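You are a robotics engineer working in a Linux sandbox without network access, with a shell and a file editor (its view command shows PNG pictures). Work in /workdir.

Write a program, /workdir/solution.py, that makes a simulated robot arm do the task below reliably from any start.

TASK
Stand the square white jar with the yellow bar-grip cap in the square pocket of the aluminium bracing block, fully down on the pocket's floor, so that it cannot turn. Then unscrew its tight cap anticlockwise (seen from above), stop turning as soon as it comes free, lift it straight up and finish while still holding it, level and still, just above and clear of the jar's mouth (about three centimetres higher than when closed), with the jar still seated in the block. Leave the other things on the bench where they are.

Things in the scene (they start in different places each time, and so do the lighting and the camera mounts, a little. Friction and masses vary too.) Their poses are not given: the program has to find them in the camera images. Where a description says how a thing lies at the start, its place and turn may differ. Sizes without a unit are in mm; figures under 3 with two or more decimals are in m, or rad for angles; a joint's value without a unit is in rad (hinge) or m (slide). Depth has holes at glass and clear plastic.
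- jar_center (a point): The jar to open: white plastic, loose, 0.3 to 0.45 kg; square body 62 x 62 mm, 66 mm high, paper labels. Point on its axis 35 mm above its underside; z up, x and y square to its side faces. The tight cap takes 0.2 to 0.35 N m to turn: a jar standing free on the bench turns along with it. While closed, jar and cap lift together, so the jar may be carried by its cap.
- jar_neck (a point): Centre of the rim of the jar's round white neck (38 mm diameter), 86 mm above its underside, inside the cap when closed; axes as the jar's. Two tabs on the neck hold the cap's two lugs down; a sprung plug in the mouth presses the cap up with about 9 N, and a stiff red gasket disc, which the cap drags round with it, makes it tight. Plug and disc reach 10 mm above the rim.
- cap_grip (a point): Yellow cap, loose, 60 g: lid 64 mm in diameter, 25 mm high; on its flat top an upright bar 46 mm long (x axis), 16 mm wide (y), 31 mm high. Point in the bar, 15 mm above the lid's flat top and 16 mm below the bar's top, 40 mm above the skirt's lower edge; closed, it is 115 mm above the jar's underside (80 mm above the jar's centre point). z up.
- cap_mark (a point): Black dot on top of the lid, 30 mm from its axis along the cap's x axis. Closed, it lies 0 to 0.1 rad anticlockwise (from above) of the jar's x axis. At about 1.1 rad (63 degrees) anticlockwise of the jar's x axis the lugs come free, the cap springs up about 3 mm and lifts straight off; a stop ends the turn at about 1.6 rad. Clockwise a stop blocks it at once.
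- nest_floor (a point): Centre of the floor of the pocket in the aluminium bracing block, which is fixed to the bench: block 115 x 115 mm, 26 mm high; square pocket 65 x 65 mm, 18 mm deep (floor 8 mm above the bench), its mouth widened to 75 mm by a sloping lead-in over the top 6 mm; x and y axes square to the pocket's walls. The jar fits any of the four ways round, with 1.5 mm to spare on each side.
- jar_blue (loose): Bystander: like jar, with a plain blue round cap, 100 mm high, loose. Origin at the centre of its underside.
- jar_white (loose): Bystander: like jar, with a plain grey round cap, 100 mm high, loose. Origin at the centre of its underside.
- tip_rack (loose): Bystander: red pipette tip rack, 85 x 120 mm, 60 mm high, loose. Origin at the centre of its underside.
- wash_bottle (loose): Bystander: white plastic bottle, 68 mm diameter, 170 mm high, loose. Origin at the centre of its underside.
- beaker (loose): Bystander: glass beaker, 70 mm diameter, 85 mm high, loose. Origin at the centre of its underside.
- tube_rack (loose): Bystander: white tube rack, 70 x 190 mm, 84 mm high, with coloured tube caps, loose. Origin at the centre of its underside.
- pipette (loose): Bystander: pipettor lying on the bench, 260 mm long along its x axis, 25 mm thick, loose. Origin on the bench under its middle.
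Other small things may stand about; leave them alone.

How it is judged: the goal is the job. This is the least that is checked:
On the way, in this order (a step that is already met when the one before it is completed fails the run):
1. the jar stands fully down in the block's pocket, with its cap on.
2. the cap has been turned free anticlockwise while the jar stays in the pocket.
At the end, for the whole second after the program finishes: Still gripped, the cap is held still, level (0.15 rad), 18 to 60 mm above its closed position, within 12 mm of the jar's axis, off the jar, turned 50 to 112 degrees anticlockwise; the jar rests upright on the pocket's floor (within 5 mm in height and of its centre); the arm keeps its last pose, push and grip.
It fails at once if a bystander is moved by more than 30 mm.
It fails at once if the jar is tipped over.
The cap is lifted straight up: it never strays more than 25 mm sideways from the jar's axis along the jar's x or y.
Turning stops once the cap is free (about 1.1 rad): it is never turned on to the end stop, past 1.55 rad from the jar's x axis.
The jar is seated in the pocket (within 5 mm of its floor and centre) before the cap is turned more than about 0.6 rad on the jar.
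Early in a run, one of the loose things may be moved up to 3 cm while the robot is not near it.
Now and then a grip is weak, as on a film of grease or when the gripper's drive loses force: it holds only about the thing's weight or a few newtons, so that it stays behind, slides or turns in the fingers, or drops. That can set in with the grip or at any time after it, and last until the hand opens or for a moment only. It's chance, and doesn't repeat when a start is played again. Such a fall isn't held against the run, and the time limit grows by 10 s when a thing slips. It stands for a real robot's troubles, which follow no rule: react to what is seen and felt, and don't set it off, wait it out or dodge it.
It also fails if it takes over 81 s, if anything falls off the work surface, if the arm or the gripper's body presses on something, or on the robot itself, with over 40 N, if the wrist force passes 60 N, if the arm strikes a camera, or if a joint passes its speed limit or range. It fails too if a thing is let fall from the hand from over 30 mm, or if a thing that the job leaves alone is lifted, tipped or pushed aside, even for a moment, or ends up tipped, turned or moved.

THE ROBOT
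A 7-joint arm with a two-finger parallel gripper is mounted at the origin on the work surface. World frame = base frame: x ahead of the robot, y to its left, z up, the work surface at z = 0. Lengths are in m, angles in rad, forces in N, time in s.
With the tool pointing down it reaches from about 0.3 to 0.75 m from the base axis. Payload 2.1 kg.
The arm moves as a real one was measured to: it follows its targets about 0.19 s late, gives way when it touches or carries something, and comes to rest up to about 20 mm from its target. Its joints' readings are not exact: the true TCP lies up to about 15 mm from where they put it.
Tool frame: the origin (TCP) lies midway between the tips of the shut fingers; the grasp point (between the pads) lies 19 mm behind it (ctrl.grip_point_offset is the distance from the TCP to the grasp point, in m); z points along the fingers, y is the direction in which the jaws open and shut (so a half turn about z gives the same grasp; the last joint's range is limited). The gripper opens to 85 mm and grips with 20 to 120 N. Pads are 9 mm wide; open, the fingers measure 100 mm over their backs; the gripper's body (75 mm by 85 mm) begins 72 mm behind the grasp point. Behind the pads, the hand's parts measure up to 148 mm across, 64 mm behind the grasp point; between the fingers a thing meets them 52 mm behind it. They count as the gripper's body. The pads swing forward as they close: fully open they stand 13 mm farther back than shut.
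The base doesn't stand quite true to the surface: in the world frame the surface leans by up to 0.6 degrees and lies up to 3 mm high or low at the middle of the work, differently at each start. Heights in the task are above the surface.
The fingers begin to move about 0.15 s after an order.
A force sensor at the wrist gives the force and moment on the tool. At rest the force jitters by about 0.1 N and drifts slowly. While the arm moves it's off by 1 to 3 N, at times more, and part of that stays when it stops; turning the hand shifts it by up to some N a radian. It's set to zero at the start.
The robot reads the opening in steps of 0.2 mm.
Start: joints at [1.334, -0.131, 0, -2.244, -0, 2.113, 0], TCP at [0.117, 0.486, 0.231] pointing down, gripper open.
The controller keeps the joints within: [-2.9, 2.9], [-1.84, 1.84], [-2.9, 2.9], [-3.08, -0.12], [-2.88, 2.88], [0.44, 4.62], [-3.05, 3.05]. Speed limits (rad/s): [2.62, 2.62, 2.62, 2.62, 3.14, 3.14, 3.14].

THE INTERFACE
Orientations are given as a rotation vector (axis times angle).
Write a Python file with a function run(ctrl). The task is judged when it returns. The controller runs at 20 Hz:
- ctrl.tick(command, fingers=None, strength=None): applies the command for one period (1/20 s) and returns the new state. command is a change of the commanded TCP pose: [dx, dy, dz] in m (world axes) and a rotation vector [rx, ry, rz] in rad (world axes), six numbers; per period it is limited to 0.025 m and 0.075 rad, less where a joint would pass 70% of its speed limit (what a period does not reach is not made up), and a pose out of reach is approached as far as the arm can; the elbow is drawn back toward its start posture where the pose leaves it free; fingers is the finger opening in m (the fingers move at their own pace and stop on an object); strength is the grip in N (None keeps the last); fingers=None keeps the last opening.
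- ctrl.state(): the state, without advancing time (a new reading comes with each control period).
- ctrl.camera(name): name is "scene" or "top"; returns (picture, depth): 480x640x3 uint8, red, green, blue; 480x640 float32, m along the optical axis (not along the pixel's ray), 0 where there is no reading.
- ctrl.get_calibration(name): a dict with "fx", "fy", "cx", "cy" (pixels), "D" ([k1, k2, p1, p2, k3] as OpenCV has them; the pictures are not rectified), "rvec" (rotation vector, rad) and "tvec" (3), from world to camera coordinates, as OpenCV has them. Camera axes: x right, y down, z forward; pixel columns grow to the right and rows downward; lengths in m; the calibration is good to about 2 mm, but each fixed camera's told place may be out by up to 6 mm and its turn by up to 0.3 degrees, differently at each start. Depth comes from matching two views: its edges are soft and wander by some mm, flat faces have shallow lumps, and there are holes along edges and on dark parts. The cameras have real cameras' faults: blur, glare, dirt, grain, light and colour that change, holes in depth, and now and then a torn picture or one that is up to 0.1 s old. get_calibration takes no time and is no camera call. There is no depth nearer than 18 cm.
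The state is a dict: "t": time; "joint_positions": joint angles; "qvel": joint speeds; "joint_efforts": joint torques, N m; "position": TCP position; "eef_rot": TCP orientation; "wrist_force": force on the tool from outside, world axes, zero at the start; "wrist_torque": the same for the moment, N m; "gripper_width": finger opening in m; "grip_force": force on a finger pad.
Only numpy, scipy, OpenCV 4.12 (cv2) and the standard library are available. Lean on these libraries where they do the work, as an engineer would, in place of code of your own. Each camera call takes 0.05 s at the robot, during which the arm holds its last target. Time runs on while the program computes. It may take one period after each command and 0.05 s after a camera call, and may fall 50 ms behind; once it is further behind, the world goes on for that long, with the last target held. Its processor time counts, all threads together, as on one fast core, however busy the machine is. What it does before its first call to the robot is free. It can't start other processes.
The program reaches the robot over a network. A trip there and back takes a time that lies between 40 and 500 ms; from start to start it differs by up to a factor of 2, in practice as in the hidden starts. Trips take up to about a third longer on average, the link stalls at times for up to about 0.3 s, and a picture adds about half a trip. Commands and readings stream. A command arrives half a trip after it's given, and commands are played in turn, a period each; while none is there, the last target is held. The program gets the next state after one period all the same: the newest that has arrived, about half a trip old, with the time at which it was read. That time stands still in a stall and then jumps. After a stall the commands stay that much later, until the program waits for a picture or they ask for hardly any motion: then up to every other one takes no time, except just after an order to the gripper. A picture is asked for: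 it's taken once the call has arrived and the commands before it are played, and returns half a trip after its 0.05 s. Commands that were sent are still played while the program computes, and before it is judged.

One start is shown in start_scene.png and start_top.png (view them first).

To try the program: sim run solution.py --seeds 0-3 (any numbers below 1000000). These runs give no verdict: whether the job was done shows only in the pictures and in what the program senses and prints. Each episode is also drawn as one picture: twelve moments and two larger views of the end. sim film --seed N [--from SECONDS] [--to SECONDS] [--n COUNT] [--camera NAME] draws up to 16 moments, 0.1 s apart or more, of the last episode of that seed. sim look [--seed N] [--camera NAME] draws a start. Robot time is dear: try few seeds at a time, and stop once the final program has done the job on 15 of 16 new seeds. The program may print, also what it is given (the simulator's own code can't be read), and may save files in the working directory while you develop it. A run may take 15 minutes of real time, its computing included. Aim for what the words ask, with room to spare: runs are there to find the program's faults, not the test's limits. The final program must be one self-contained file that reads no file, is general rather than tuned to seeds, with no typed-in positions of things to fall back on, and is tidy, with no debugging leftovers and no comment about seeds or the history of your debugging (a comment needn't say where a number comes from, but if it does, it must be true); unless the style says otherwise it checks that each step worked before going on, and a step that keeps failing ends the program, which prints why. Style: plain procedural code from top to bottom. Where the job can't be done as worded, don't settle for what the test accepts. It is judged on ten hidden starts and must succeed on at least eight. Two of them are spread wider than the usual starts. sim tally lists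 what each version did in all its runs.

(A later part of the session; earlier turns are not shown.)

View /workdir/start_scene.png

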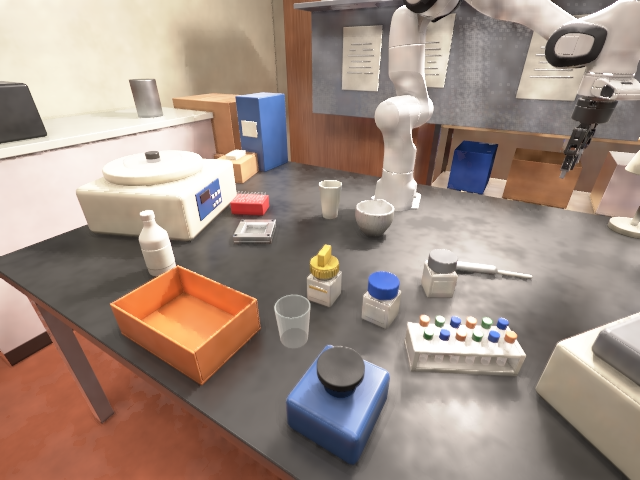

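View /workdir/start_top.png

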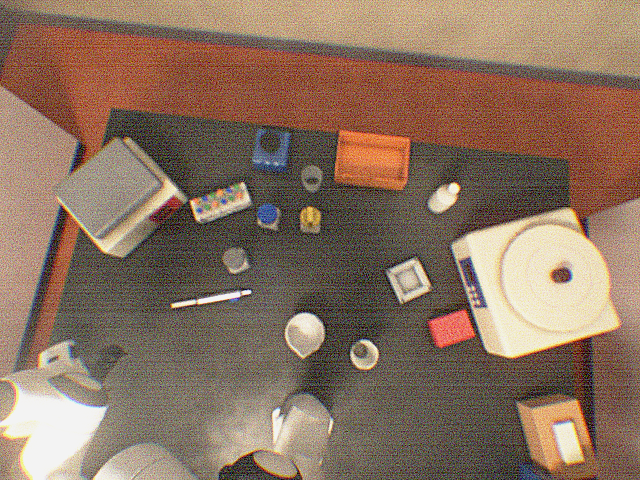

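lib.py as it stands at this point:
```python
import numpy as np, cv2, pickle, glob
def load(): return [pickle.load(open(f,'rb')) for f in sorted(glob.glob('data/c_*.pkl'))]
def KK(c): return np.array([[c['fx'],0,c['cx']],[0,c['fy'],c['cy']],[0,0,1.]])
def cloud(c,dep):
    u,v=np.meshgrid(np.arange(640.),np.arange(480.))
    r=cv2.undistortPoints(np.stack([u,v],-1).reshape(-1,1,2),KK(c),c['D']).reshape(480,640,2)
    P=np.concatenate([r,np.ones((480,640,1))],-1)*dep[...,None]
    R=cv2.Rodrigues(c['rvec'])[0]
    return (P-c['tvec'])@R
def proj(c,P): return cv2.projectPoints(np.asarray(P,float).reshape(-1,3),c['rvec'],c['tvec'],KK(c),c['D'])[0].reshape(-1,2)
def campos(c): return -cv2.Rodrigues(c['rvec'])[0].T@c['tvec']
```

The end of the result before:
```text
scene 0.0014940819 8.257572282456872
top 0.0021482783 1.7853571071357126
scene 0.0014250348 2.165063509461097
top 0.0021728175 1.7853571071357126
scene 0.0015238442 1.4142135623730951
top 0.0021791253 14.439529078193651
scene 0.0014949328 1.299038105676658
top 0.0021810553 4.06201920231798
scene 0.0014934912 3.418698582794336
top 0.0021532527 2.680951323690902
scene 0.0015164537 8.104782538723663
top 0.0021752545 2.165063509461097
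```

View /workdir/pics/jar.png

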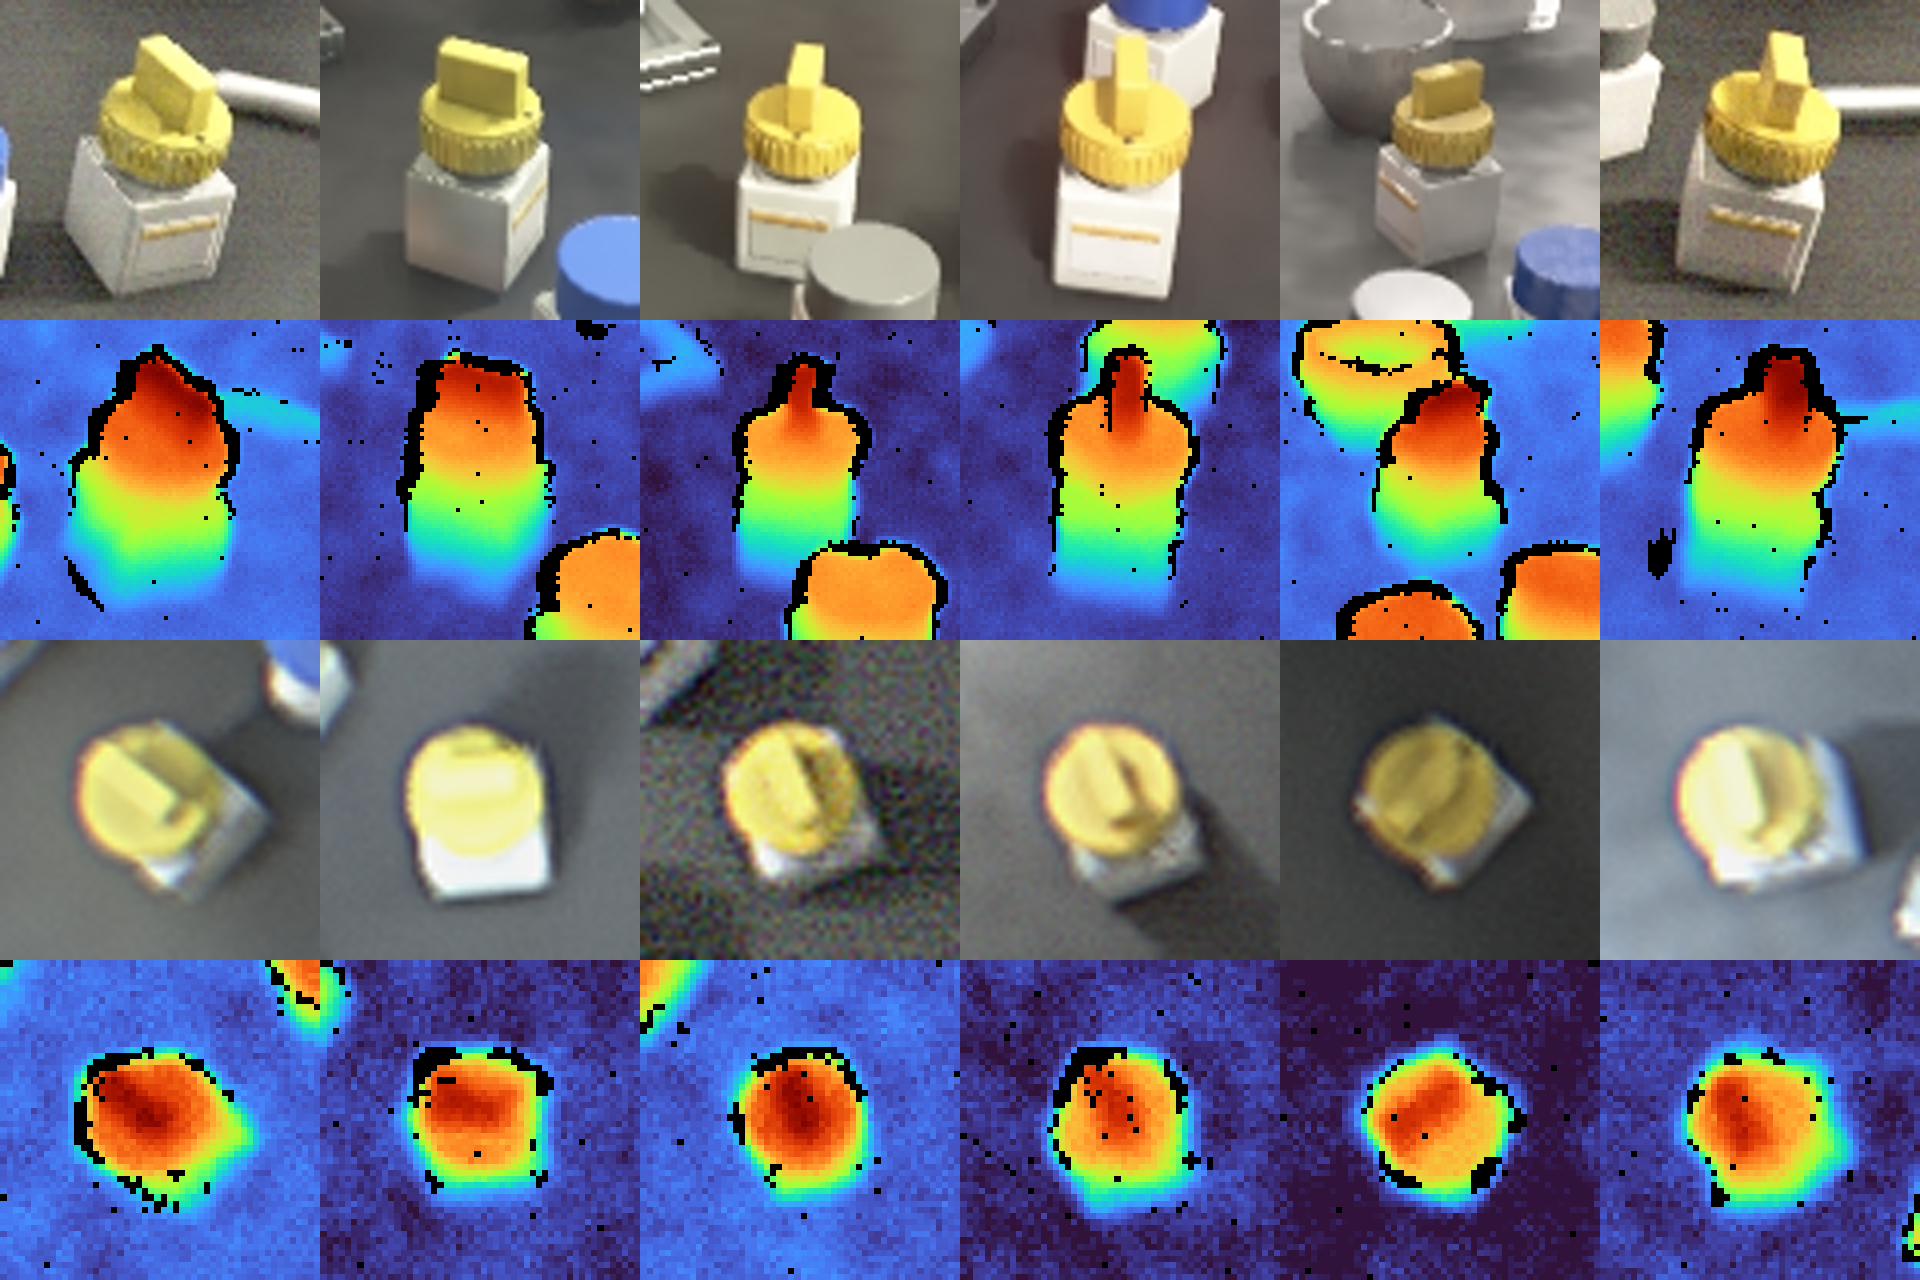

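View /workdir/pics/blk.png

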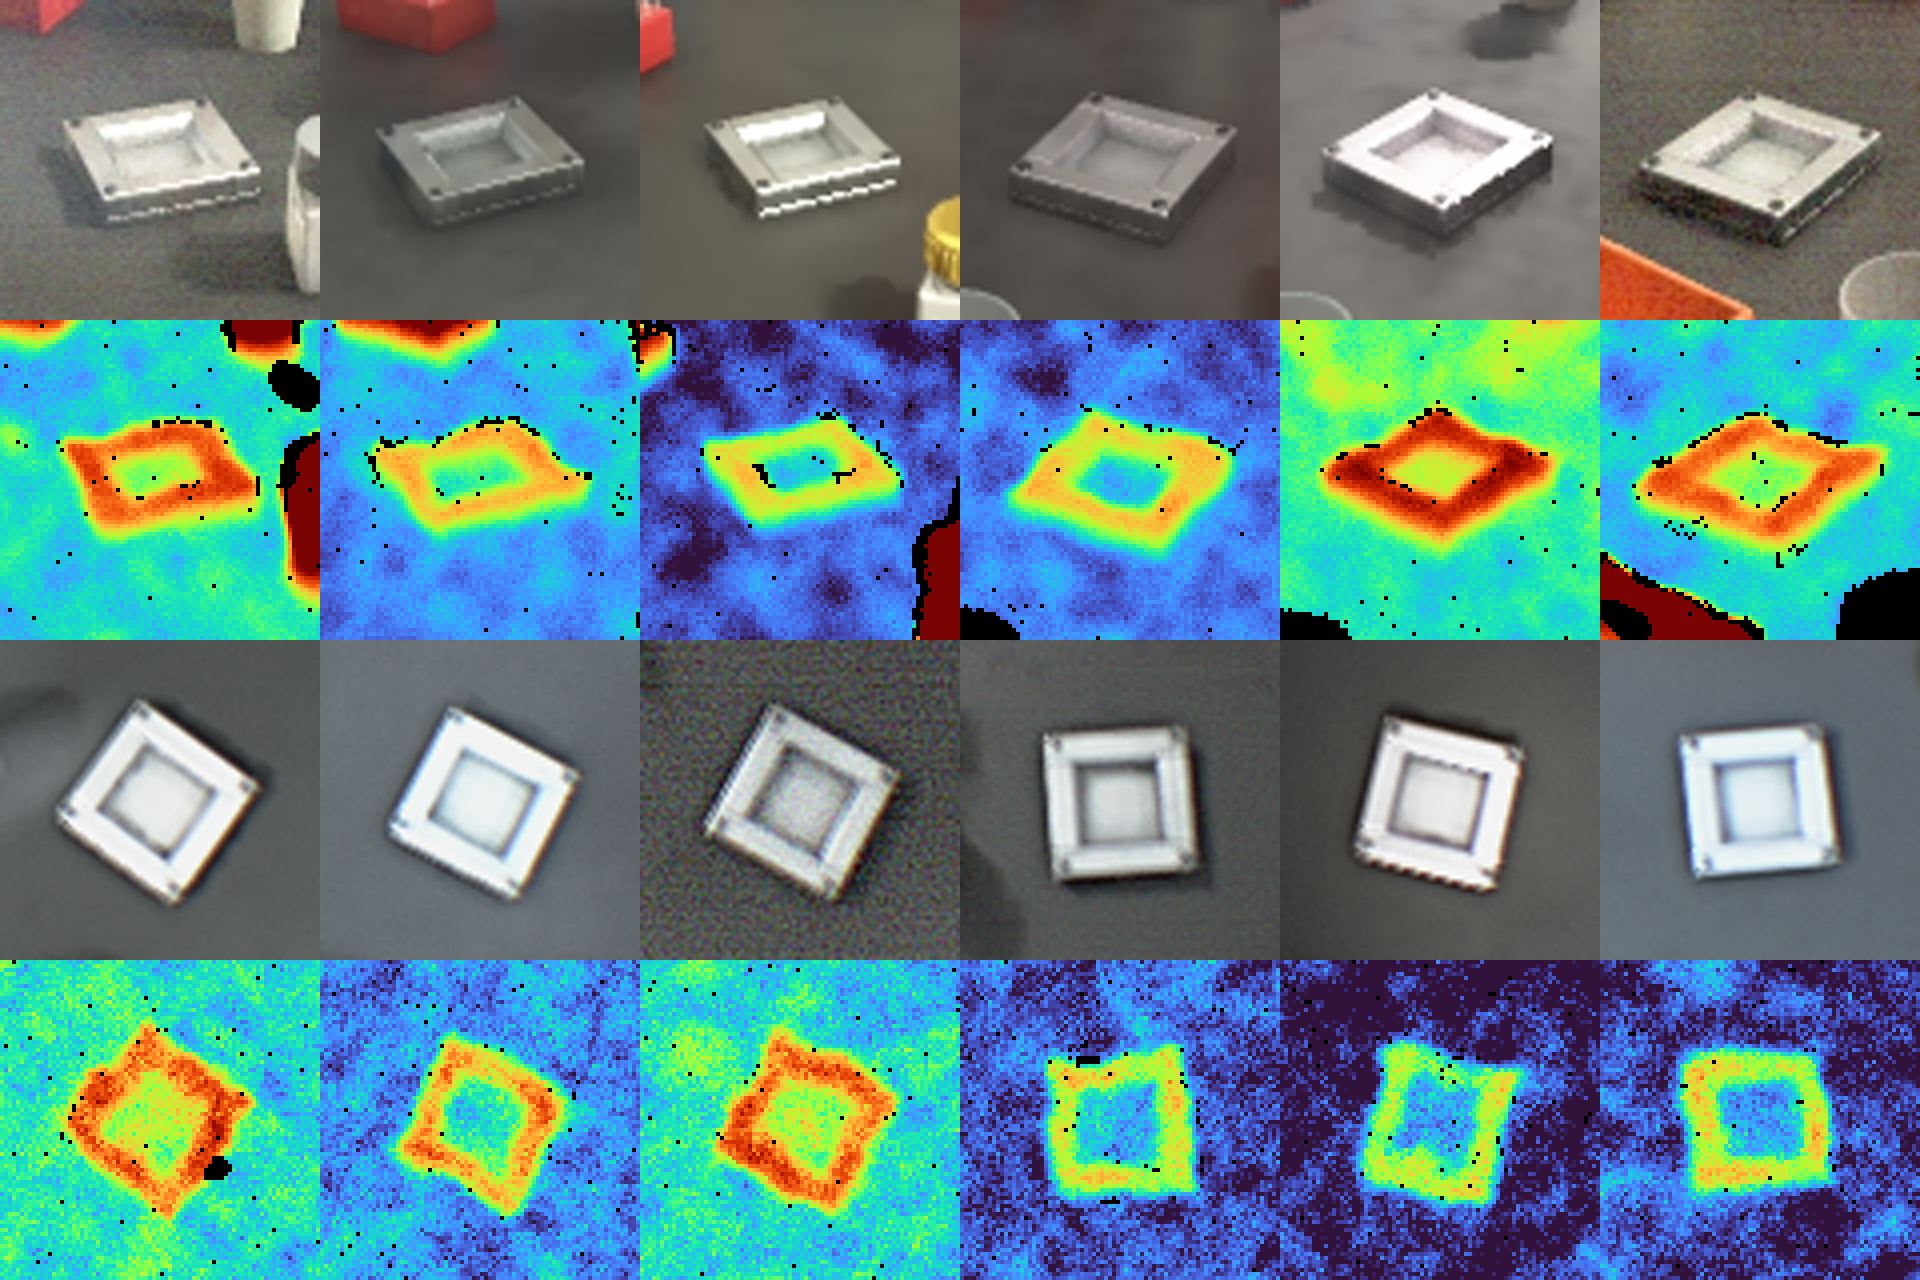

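```bash
cd /workdir; cat > per.py <<'E'
import cv2
import numpy as np
from scipy import ndimage, optimize
from scipy.spatial.transform import Rotation

CELL = 0.004
MAP_LOW = np.array([0.15, -0.60])
MAP_SHAPE = (190, 300)

def rot2(a):
    return np.array([[np.cos(a), -np.sin(a)], [np.sin(a), np.cos(a)]])

def wrap(a, period):
    return (a + period / 2) % period - period / 2

def make_camera(ctrl, name):
    c = ctrl.get_calibration(name)
    K = np.array([[c["fx"], 0, c["cx"]], [0, c["fy"], c["cy"]], [0, 0, 1.0]])
    D, rvec, tvec = (np.asarray(c[k], float) for k in ("D", "rvec", "tvec"))
    R = cv2.Rodrigues(rvec)[0]
    pixels = np.mgrid[:480, :640][::-1].reshape(2, -1).T.astype(float)
    rays = cv2.undistortPoints(pixels[:, None], K, D).reshape(480, 640, 2)
    rays = np.dstack([rays, np.ones((480, 640))]) @ R
    return dict(name=name, K=K, D=D, rvec=rvec, tvec=tvec, eye=-R.T @ tvec, rays=rays.astype(np.float32))

def project(cam, points):
    return cv2.projectPoints(np.asarray(points, float).reshape(-1, 3), cam["rvec"], cam["tvec"], cam["K"], cam["D"])[0][:, 0]

def look(ctrl, cam, count):
    shots = [ctrl.camera(cam["name"]) for _ in range(count)]
    picture = np.mean([s[0] for s in shots], axis=0, dtype=np.float32)
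    depths = np.array([s[1] for s in shots])
    seen = (depths > 0).sum(0)
    depth = np.where(seen > 0, depths.sum(0) / np.maximum(seen, 1), np.nan).astype(np.float32)
    return picture, cam["rays"] * depth[..., None] + cam["eye"].astype(np.float32)

def fit_bench(cloud):
    p = cloud[::3, ::3].reshape(-1, 3)
    p = p[(abs(p[:, 0] - 0.52) < 0.25) & (abs(p[:, 1]) < 0.4) & (abs(p[:, 2]) < 0.035)]
    A = np.c_[p[:, :2], np.ones(len(p))]
    plane = np.array([0, 0, np.median(p[:, 2])])
    for band in (0.012, 0.006, 0.004, 0.004):
        near = abs(A @ plane - p[:, 2]) < band
        plane = np.linalg.lstsq(A[near], p[near, 2], rcond=None)[0]
    return plane

def bench_z(cam, xy):
    return np.asarray(xy)[..., :2] @ cam["bench"][:2] + cam["bench"][2]

def height_map(cam, cloud):
    p = cloud[np.isfinite(cloud[..., 2])]
    ij = np.round((p[:, :2] - MAP_LOW) / CELL).astype(int)
    ok = ((ij >= 0) & (ij < MAP_SHAPE)).all(1)
    heights = np.full(MAP_SHAPE, -np.inf, np.float32)
    np.maximum.at(heights, tuple(ij[ok].T), p[ok, 2] - bench_z(cam, p[ok]))
    return heights

def find_block_roughly(heights):
    known = np.isfinite(heights)
    fill = ndimage.distance_transform_edt(~known, return_distances=False, return_indices=True)
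    h = np.clip(heights[tuple(fill)], -0.01, 0.06)
    n = 17
    grid = np.mgrid[-n:n + 1, -n:n + 1].transpose(1, 2, 0) * CELL
    best = (np.inf,)
    for yaw in np.arange(0, np.pi / 2, np.pi / 24):
        r = abs(grid @ rot2(yaw)).max(2)
        model = np.interp(r, [0.029, 0.040, 0.053, 0.063], [0.009, 0.026, 0.026, 0.001]).astype(np.float32)
        cost = cv2.matchTemplate(h, model, cv2.TM_SQDIFF) / model.size
        i, j = np.unravel_index(cost.argmin(), cost.shape)
        best = min(best, (cost[i, j], *(MAP_LOW + CELL * np.array([i + n, j + n])), yaw))
    return np.array(best[1:]), np.sqrt(best[0])

def yellowness(picture):
    r, g, b = cv2.split(cv2.GaussianBlur(picture, (0, 0), 0.7))
    return (g - b - 1.0 * np.maximum(r - 1.25 * g, 0) - 2 * np.maximum(g - r, 0)) / (g + 20)
E
cat > v3.py <<'E'
from lib import load
from per import *
import time
class C:
    def __init__(s,d): s.d=d; s.i=0
    def get_calibration(s,n): return s.d['cal'][n]
    def camera(s,n): s.i+=1; return s.d[n][s.i%len(s.d[n])]
if __name__=='__main__':
  o={'scene':[],'top':[]}
  for d in load():
    c=C(d)
    for n in o:
        cam=make_camera(c,n);t=time.time()
        pic,cl=look(c,cam,2);cam['bench']=fit_bench(cl)
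        print(n,cam['bench'].round(4),bench_z(cam,[.5,0]).round(4),find_block_roughly(height_map(cam,cl)),time.time()-t)
        o[n].append(np.clip(yellowness(pic)*400,0,255).astype('u1')[120:380])
  cv2.imwrite('pics/y.png',np.vstack([np.hstack(o[n][i:i+3]) for n in o for i in(0,3)]))
E
python3 v3.py
```

View /workdir/pics/y.png

```text
scene [-0.0064  0.0093  0.0098] 0.0066 (array([ 0.458     , -0.108     ,  0.91629786]), np.float32(0.005955777)) 0.05659222602844238
top [-0.0002  0.0071  0.0068] 0.0067 (array([ 0.47      , -0.104     ,  0.91629786]), np.float32(0.0042647826)) 0.040349483489990234
scene [-0.0099 -0.0004  0.0051] 0.0002 (array([ 0.486     , -0.176     ,  1.04719755]), np.float32(0.005725992)) 0.043747663497924805
top [-0.0079  0.0035  0.0034] -0.0005 (array([ 0.474     , -0.168     ,  1.04719755]), np.float32(0.004705749)) 0.04122209548950195
scene [ 0.0007  0.0112 -0.0046] -0.0043 (array([ 0.41      , -0.084     ,  1.04719755]), np.float32(0.006339572)) 0.04265427589416504
top [0.0034 0.0081 0.005 ] 0.0067 (array([ 0.414     , -0.096     ,  0.91629786]), np.float32(0.0044292794)) 0.04029393196105957
scene [ 0.0103  0.0003 -0.0077] -0.0025 (array([ 0.53      , -0.044     ,  0.13089969]), np.float32(0.0064976066)) 0.0422062873840332
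top [ 0.007   0.0002 -0.0087] -0.0052 (array([ 0.53      , -0.048     ,  0.13089969]), np.float32(0.0045338846)) 0.03898000717163086
scene [-0.0121 -0.0022  0.0149] 0.0088 (array([ 0.514     , -0.072     ,  1.43989663]), np.float32(0.0073453668)) 0.042920827865600586
top [-0.0073  0.0027 -0.0054] -0.009 (array([ 0.518     , -0.068     ,  1.43989663]), np.float32(0.0051110345)) 0.03942298889160156
scene [-0.0012  0.0051  0.0061] 0.0055 (array([ 0.606     , -0.172     ,  0.13089969]), np.float32(0.0067944857)) 0.043247222900390625
top [-0.0028  0.0084 -0.0031] -0.0045 (array([ 0.602     , -0.172     ,  0.13089969]), np.float32(0.0043008393)) 0.03931713104248047
```

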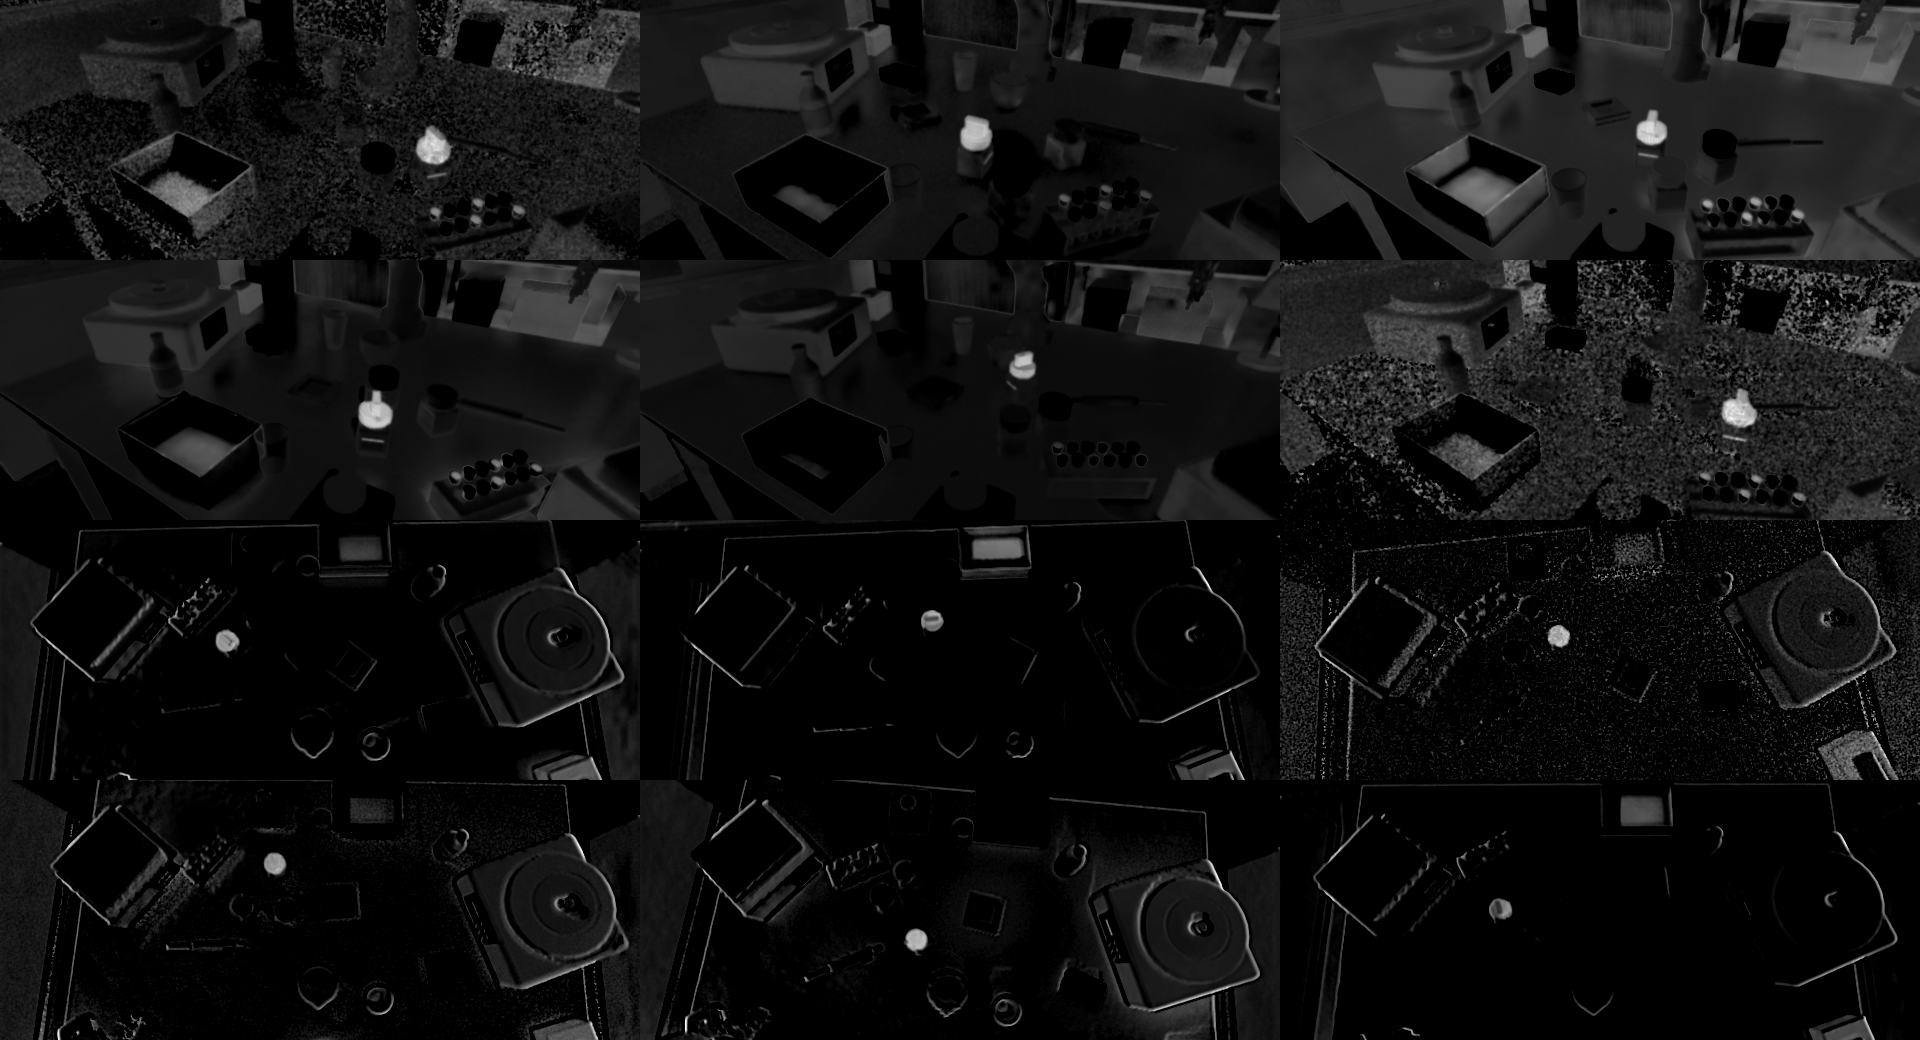

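```bash
cd /workdir; cat per.py > ex1.py; cat >> ex1.py <<'E'

import pickle,time
def down(yaw): return Rotation.from_euler('z',yaw)*Rotation.from_euler('x',np.pi)
def run(ctrl):
    cams={n:make_camera(ctrl,n) for n in('scene','top')}
    L=[];shots=[]
    for n,cam in cams.items():
        pic,cl=look(ctrl,cam,2);cam['bench']=fit_bench(cl)
    blk,_=find_block_roughly(height_map(cam,cl))
    m=(yellowness(pic)>.2)&(abs(cl[...,2]-.11)<.035)&(abs(cl[...,0]-.52)<.25)&(abs(cl[...,1])<.4)
    jar=np.median(cl[m],0);print(blk,jar)
    s=ctrl.state();A={'p':s['position'].copy(),'R':Rotation.from_rotvec(s['eef_rot']),'s':s}
    def tick(p,R,**k):
        s=ctrl.tick(np.r_[p-A['p'],(R*A['R'].inv()).as_rotvec()],**k);A.update(p=np.array(p),R=R,s=s);L.append((A['p'],R.as_rotvec(),s))
    def move(p,yaw,T,wait=1.5,**k):
        p0,R0=A['p'],A['R'];d=(down(yaw)*R0.inv()).as_rotvec();n=int(T*20)
        for i in range(1,n+1):
            u=(1-np.cos(np.pi*i/n))/2
            tick(p0+u*(np.array(p)-p0),Rotation.from_rotvec(u*d)*R0,**k)
        for i in range(int(wait*20)): tick(A['p'],A['R'])
        s=A['s'];print(round(s['t'],2),'err',((s['position']-A['p'])*1e3).round(1),(Rotation.from_rotvec(s['eef_rot'])*A['R'].inv()).as_rotvec().round(3),s['wrist_force'].round(1),s['wrist_torque'].round(3))
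    def snap(): shots.append((A['s'],[ctrl.camera('scene') for i in range(2)],ctrl.camera('top')))
    snap()
    move([*jar[:2],.23],.3,2.5);
    move([*jar[:2],.17],.3,1);snap()
    move([*jar[:2],.17],.3,.2,fingers=0);snap()
    move([*jar[:2],.17],1.87,2);snap()
    move([*jar[:2],.17],1.87,.2,fingers=.05);snap()
    move([*jar[:2],.2],.3,2,fingers=0)
    move([*blk[:2],.2],.3,2)
    move([*blk[:2],.06],.3,1.5);snap()
    for i in range(5): move(A['p']+[.002,0,0],.3,.2,.8)
    for i in range(5): move(A['p']-[.002,0,0],.3,.2,.8)
    f0=A['s']['wrist_force']
    for i in range(200):
        tick(A['p']-[0,0,.0006],A['R'])
        if A['s']['wrist_force'][2]-f0[2]>8:break
    move(A['p'],.3,.1);snap()
    move(A['p']+[0,0,.02],.3,1)
    pickle.dump(dict(L=L,shots=shots,cal={n:ctrl.get_calibration(n) for n in cams},bench={n:cams[n]['bench'] for n in cams}),open('data/e1_%d.pkl'%(time.time()*1000),'wb'))
E
sim run ex1.py --seeds 0-1; ls data pics
```

```text
seed 0: ran (55.5 s, 0.12 s of it while the program computed)
  peaks (forces smoothed over 0.04 s; joint_speed as a share of its limit): {'wrist_N': 14.44, 'joint_speed': 0.38}
  printed:
    [ 0.47       -0.104       0.78539816] [0.5433353  0.2802472  0.10852897]
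    7.08 err [-0.   1.  -4.6] [ 0.012 -0.017  0.021] [ 1.4 -0.9 -0.1] [-0.021 -0.025 -0.005]
    9.57 err [-2.3  0.8 -1.8] [0.001 0.016 0.018] [ 1.3 -1.  -0. ] [-0.009 -0.092 -0.017]
    12.62 err [-2.2  0.8 -2.1] [0.001 0.017 0.018] [ 1.4 -1.   0.1] [-0.013 -0.08  -0.007]
    17.43 err [-2.5  1.6 -1.8] [ 0.004  0.017 -0.015] [-1.  -0.  -0.1] [-0.069 -0.013 -0.017]
    20.48 err [-1.8  0.1 -2.1] [-0.004  0.014 -0.012] [-0.9  0.   0. ] [-0.066 -0.016 -0.009]
    25.32 err [ 5.6 -0.1 -9. ] [-0.003 -0.021  0.024] [ 1.1 -0.8  0.1] [-0.015 -0.044 -0.023]
    28.8 err [ 0.4  0.  -2.1] [ 0.001  0.021 -0.012] [ 1.5 -1.  -0. ] [-0.041 -0.096 -0.013]
    31.82 err [-3.6 -0.2 -0.8] [-0.006  0.017 -0.007] [ 1.5 -1.1  0.2] [-0.016 -0.08  -0.017]
    34.31 err [-5.2  0.6 -0.8] [-0.003  0.016 -0.007] [ 1.2 -1.1  0.2] [-0.028 -0.067 -0.011]
    35.32 err [-6.8  1.2 -0.8] [-0.002  0.015 -0.006] [ 1.4 -1.1 -0. ] [-0.023 -0.086 -0.02 ]
    36.34 err [-7.9  1.6 -0.3] [-0.001  0.013 -0.005] [ 1.4 -1.1  0.2] [-0.022 -0.083 -0.017]
    37.33 err [-8.   1.7  0.6] [-0.001  0.01  -0.005] [ 1.4 -1.3  0.1] [-0.023 -0.08  -0.   ]
    38.33 err [-7.7  1.7  0.4] [-0.001  0.009 -0.004] [ 1.6 -1.1 -0.2] [-0.027 -0.066 -0.025]
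    39.33 err [-5.8  1.3  0.4] [-0.001  0.009 -0.005] [ 1.3 -0.8  0.1] [-0.012 -0.078 -0.008]
    40.33 err [-3.9  1.   0.4] [-0.001  0.009 -0.006] [ 1.4 -1.   0. ] [-0.037 -0.08  -0.017]
    41.33 err [-1.9  0.6  0.4] [-0.     0.009 -0.007] [ 1.3 -0.8  0.1] [-0.024 -0.074 -0.024]
    42.32 err [-0.2  0.3  0.3] [-0.     0.009 -0.007] [ 1.4 -1.  -0.2] [-0.047 -0.079 -0.013]
    43.31 err [-0.   0.3 -0.8] [ 0.001  0.012 -0.008] [ 1.4 -1.2  0.1] [-0.019 -0.073 -0.006]
    49.97 err [-2.3  0.4 15.6] [-0.001  0.013 -0.008] [-3.4  0.  13.6] [ 0.327  1.395 -0.002]
    53.89 err [-2.1  0.4 -4.2] [-0.001  0.012 -0.008] [-1.6 -0.5  3.7] [ 0.164  0.837 -0.01 ]
seed 1: ran (57.99 s, 0.06 s of it while the program computed)
  peaks (forces smoothed over 0.04 s; joint_speed as a share of its limit): {'wrist_N': 14.06, 'joint_speed': 0.38}
  printed:
    [ 0.478      -0.168       1.04719755] [0.59617215 0.09432014 0.09838152]
    7.68 err [ 0.5  1.6 -5.1] [ 0.006 -0.019  0.002] [-1.2 -0.4  0.3] [ 0.01   0.01  -0.007]
    10.17 err [-2.1  1.6 -1.9] [0.007 0.016 0.01 ] [-1.2  0.   0.5] [ 0.01  -0.045  0.01 ]
    13.53 err [-2.1  1.4 -2.5] [0.008 0.016 0.017] [-1.  -0.   0.1] [-0.003 -0.046  0.   ]
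    18.69 err [-2.2  2.5 -2.5] [ 0.009  0.017 -0.015] [ 0.6  0.6 -0. ] [-0.08  -0.048 -0.   ]
    22.07 err [-2.   1.  -2.7] [ 0.004  0.016 -0.014] [0.5 0.5 0.1] [-0.061 -0.057 -0.009]
    27.16 err [ 5. -2. -9.] [-0.007 -0.018  0.023] [-0.9 -0.  -0.2] [ 0.011  0.018 -0.012]
    30.64 err [ 1.9  1.4 -3.3] [ 0.012  0.019 -0.015] [-1.2 -0.1  0.1] [-0.012 -0.034  0.005]
    33.67 err [-3.6 -0.1 -1.1] [-0.004  0.019 -0.007] [-1.2  0.   0.2] [ 0.01  -0.026 -0.008]
    36.41 err [-5.   0.9 -1.1] [-0.002  0.017 -0.006] [-1.3 -0.1  0.2] [ 0.001 -0.03  -0.005]
    37.42 err [-6.5  1.7 -1.1] [-0.     0.016 -0.005] [-1.1 -0.1  0.2] [ 0.005 -0.029 -0.013]
    38.42 err [-7.8  2.3 -0.8] [ 0.     0.015 -0.004] [-1.  -0.1  0.2] [ 0.012 -0.028  0.003]
    39.4 err [-7.9  2.4  0.3] [ 0.     0.012 -0.003] [-1.2  0.   0.3] [ 0.024 -0.02   0.006]
    40.42 err [-7.8  2.4  0.2] [ 0.     0.01  -0.002] [-1.3  0.   0.1] [ 0.01  -0.02  -0.009]
    41.41 err [-6.   1.8  0.2] [ 0.     0.01  -0.004] [-1.1 -0.1  0.2] [ 0.015 -0.013  0.016]
    42.41 err [-4.1  1.2  0.2] [ 0.001  0.01  -0.005] [-1.3  0.   0.3] [ 0.    -0.026 -0.013]
    43.41 err [-2.3  0.7  0.2] [ 0.001  0.01  -0.006] [-1.3  0.   0.3] [ 0.001 -0.017 -0.023]
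    44.41 err [-0.5  0.1  0.2] [ 0.001  0.01  -0.007] [-1.2 -0.1  0.1] [-0.002 -0.026  0.002]
    45.4 err [-0.2  0.1 -0.8] [ 0.002  0.013 -0.009] [-1.3 -0.3  0.2] [-0.    -0.02  -0.001]
    52.17 err [-2.4  0.5 16.2] [ 0.     0.014 -0.008] [-5.5  1.2 13.8] [ 0.505  1.326 -0.006]
    56.29 err [-2.3  0.5 -3.5] [ 0.     0.013 -0.008] [-4.2  0.8  4.4] [ 0.315  0.881 -0.007]
seed 0 drawn, picture: /workdir/pics/film_8_0.png
seed 1 drawn, picture: /workdir/pics/film_8_1.png
2 run
data:
c_1799212940561.pkl
c_1799212942556.pkl
c_1799212942612.pkl
c_1799212943246.pkl
c_1799212952123.pkl
c_1799212952965.pkl
e1_1799213153114.pkl
e1_1799213156934.pkl

pics:
all_scene.png
all_top.png
blk.png
film_8_0.png
film_8_1.png
h.png
jar.png
y.png
```

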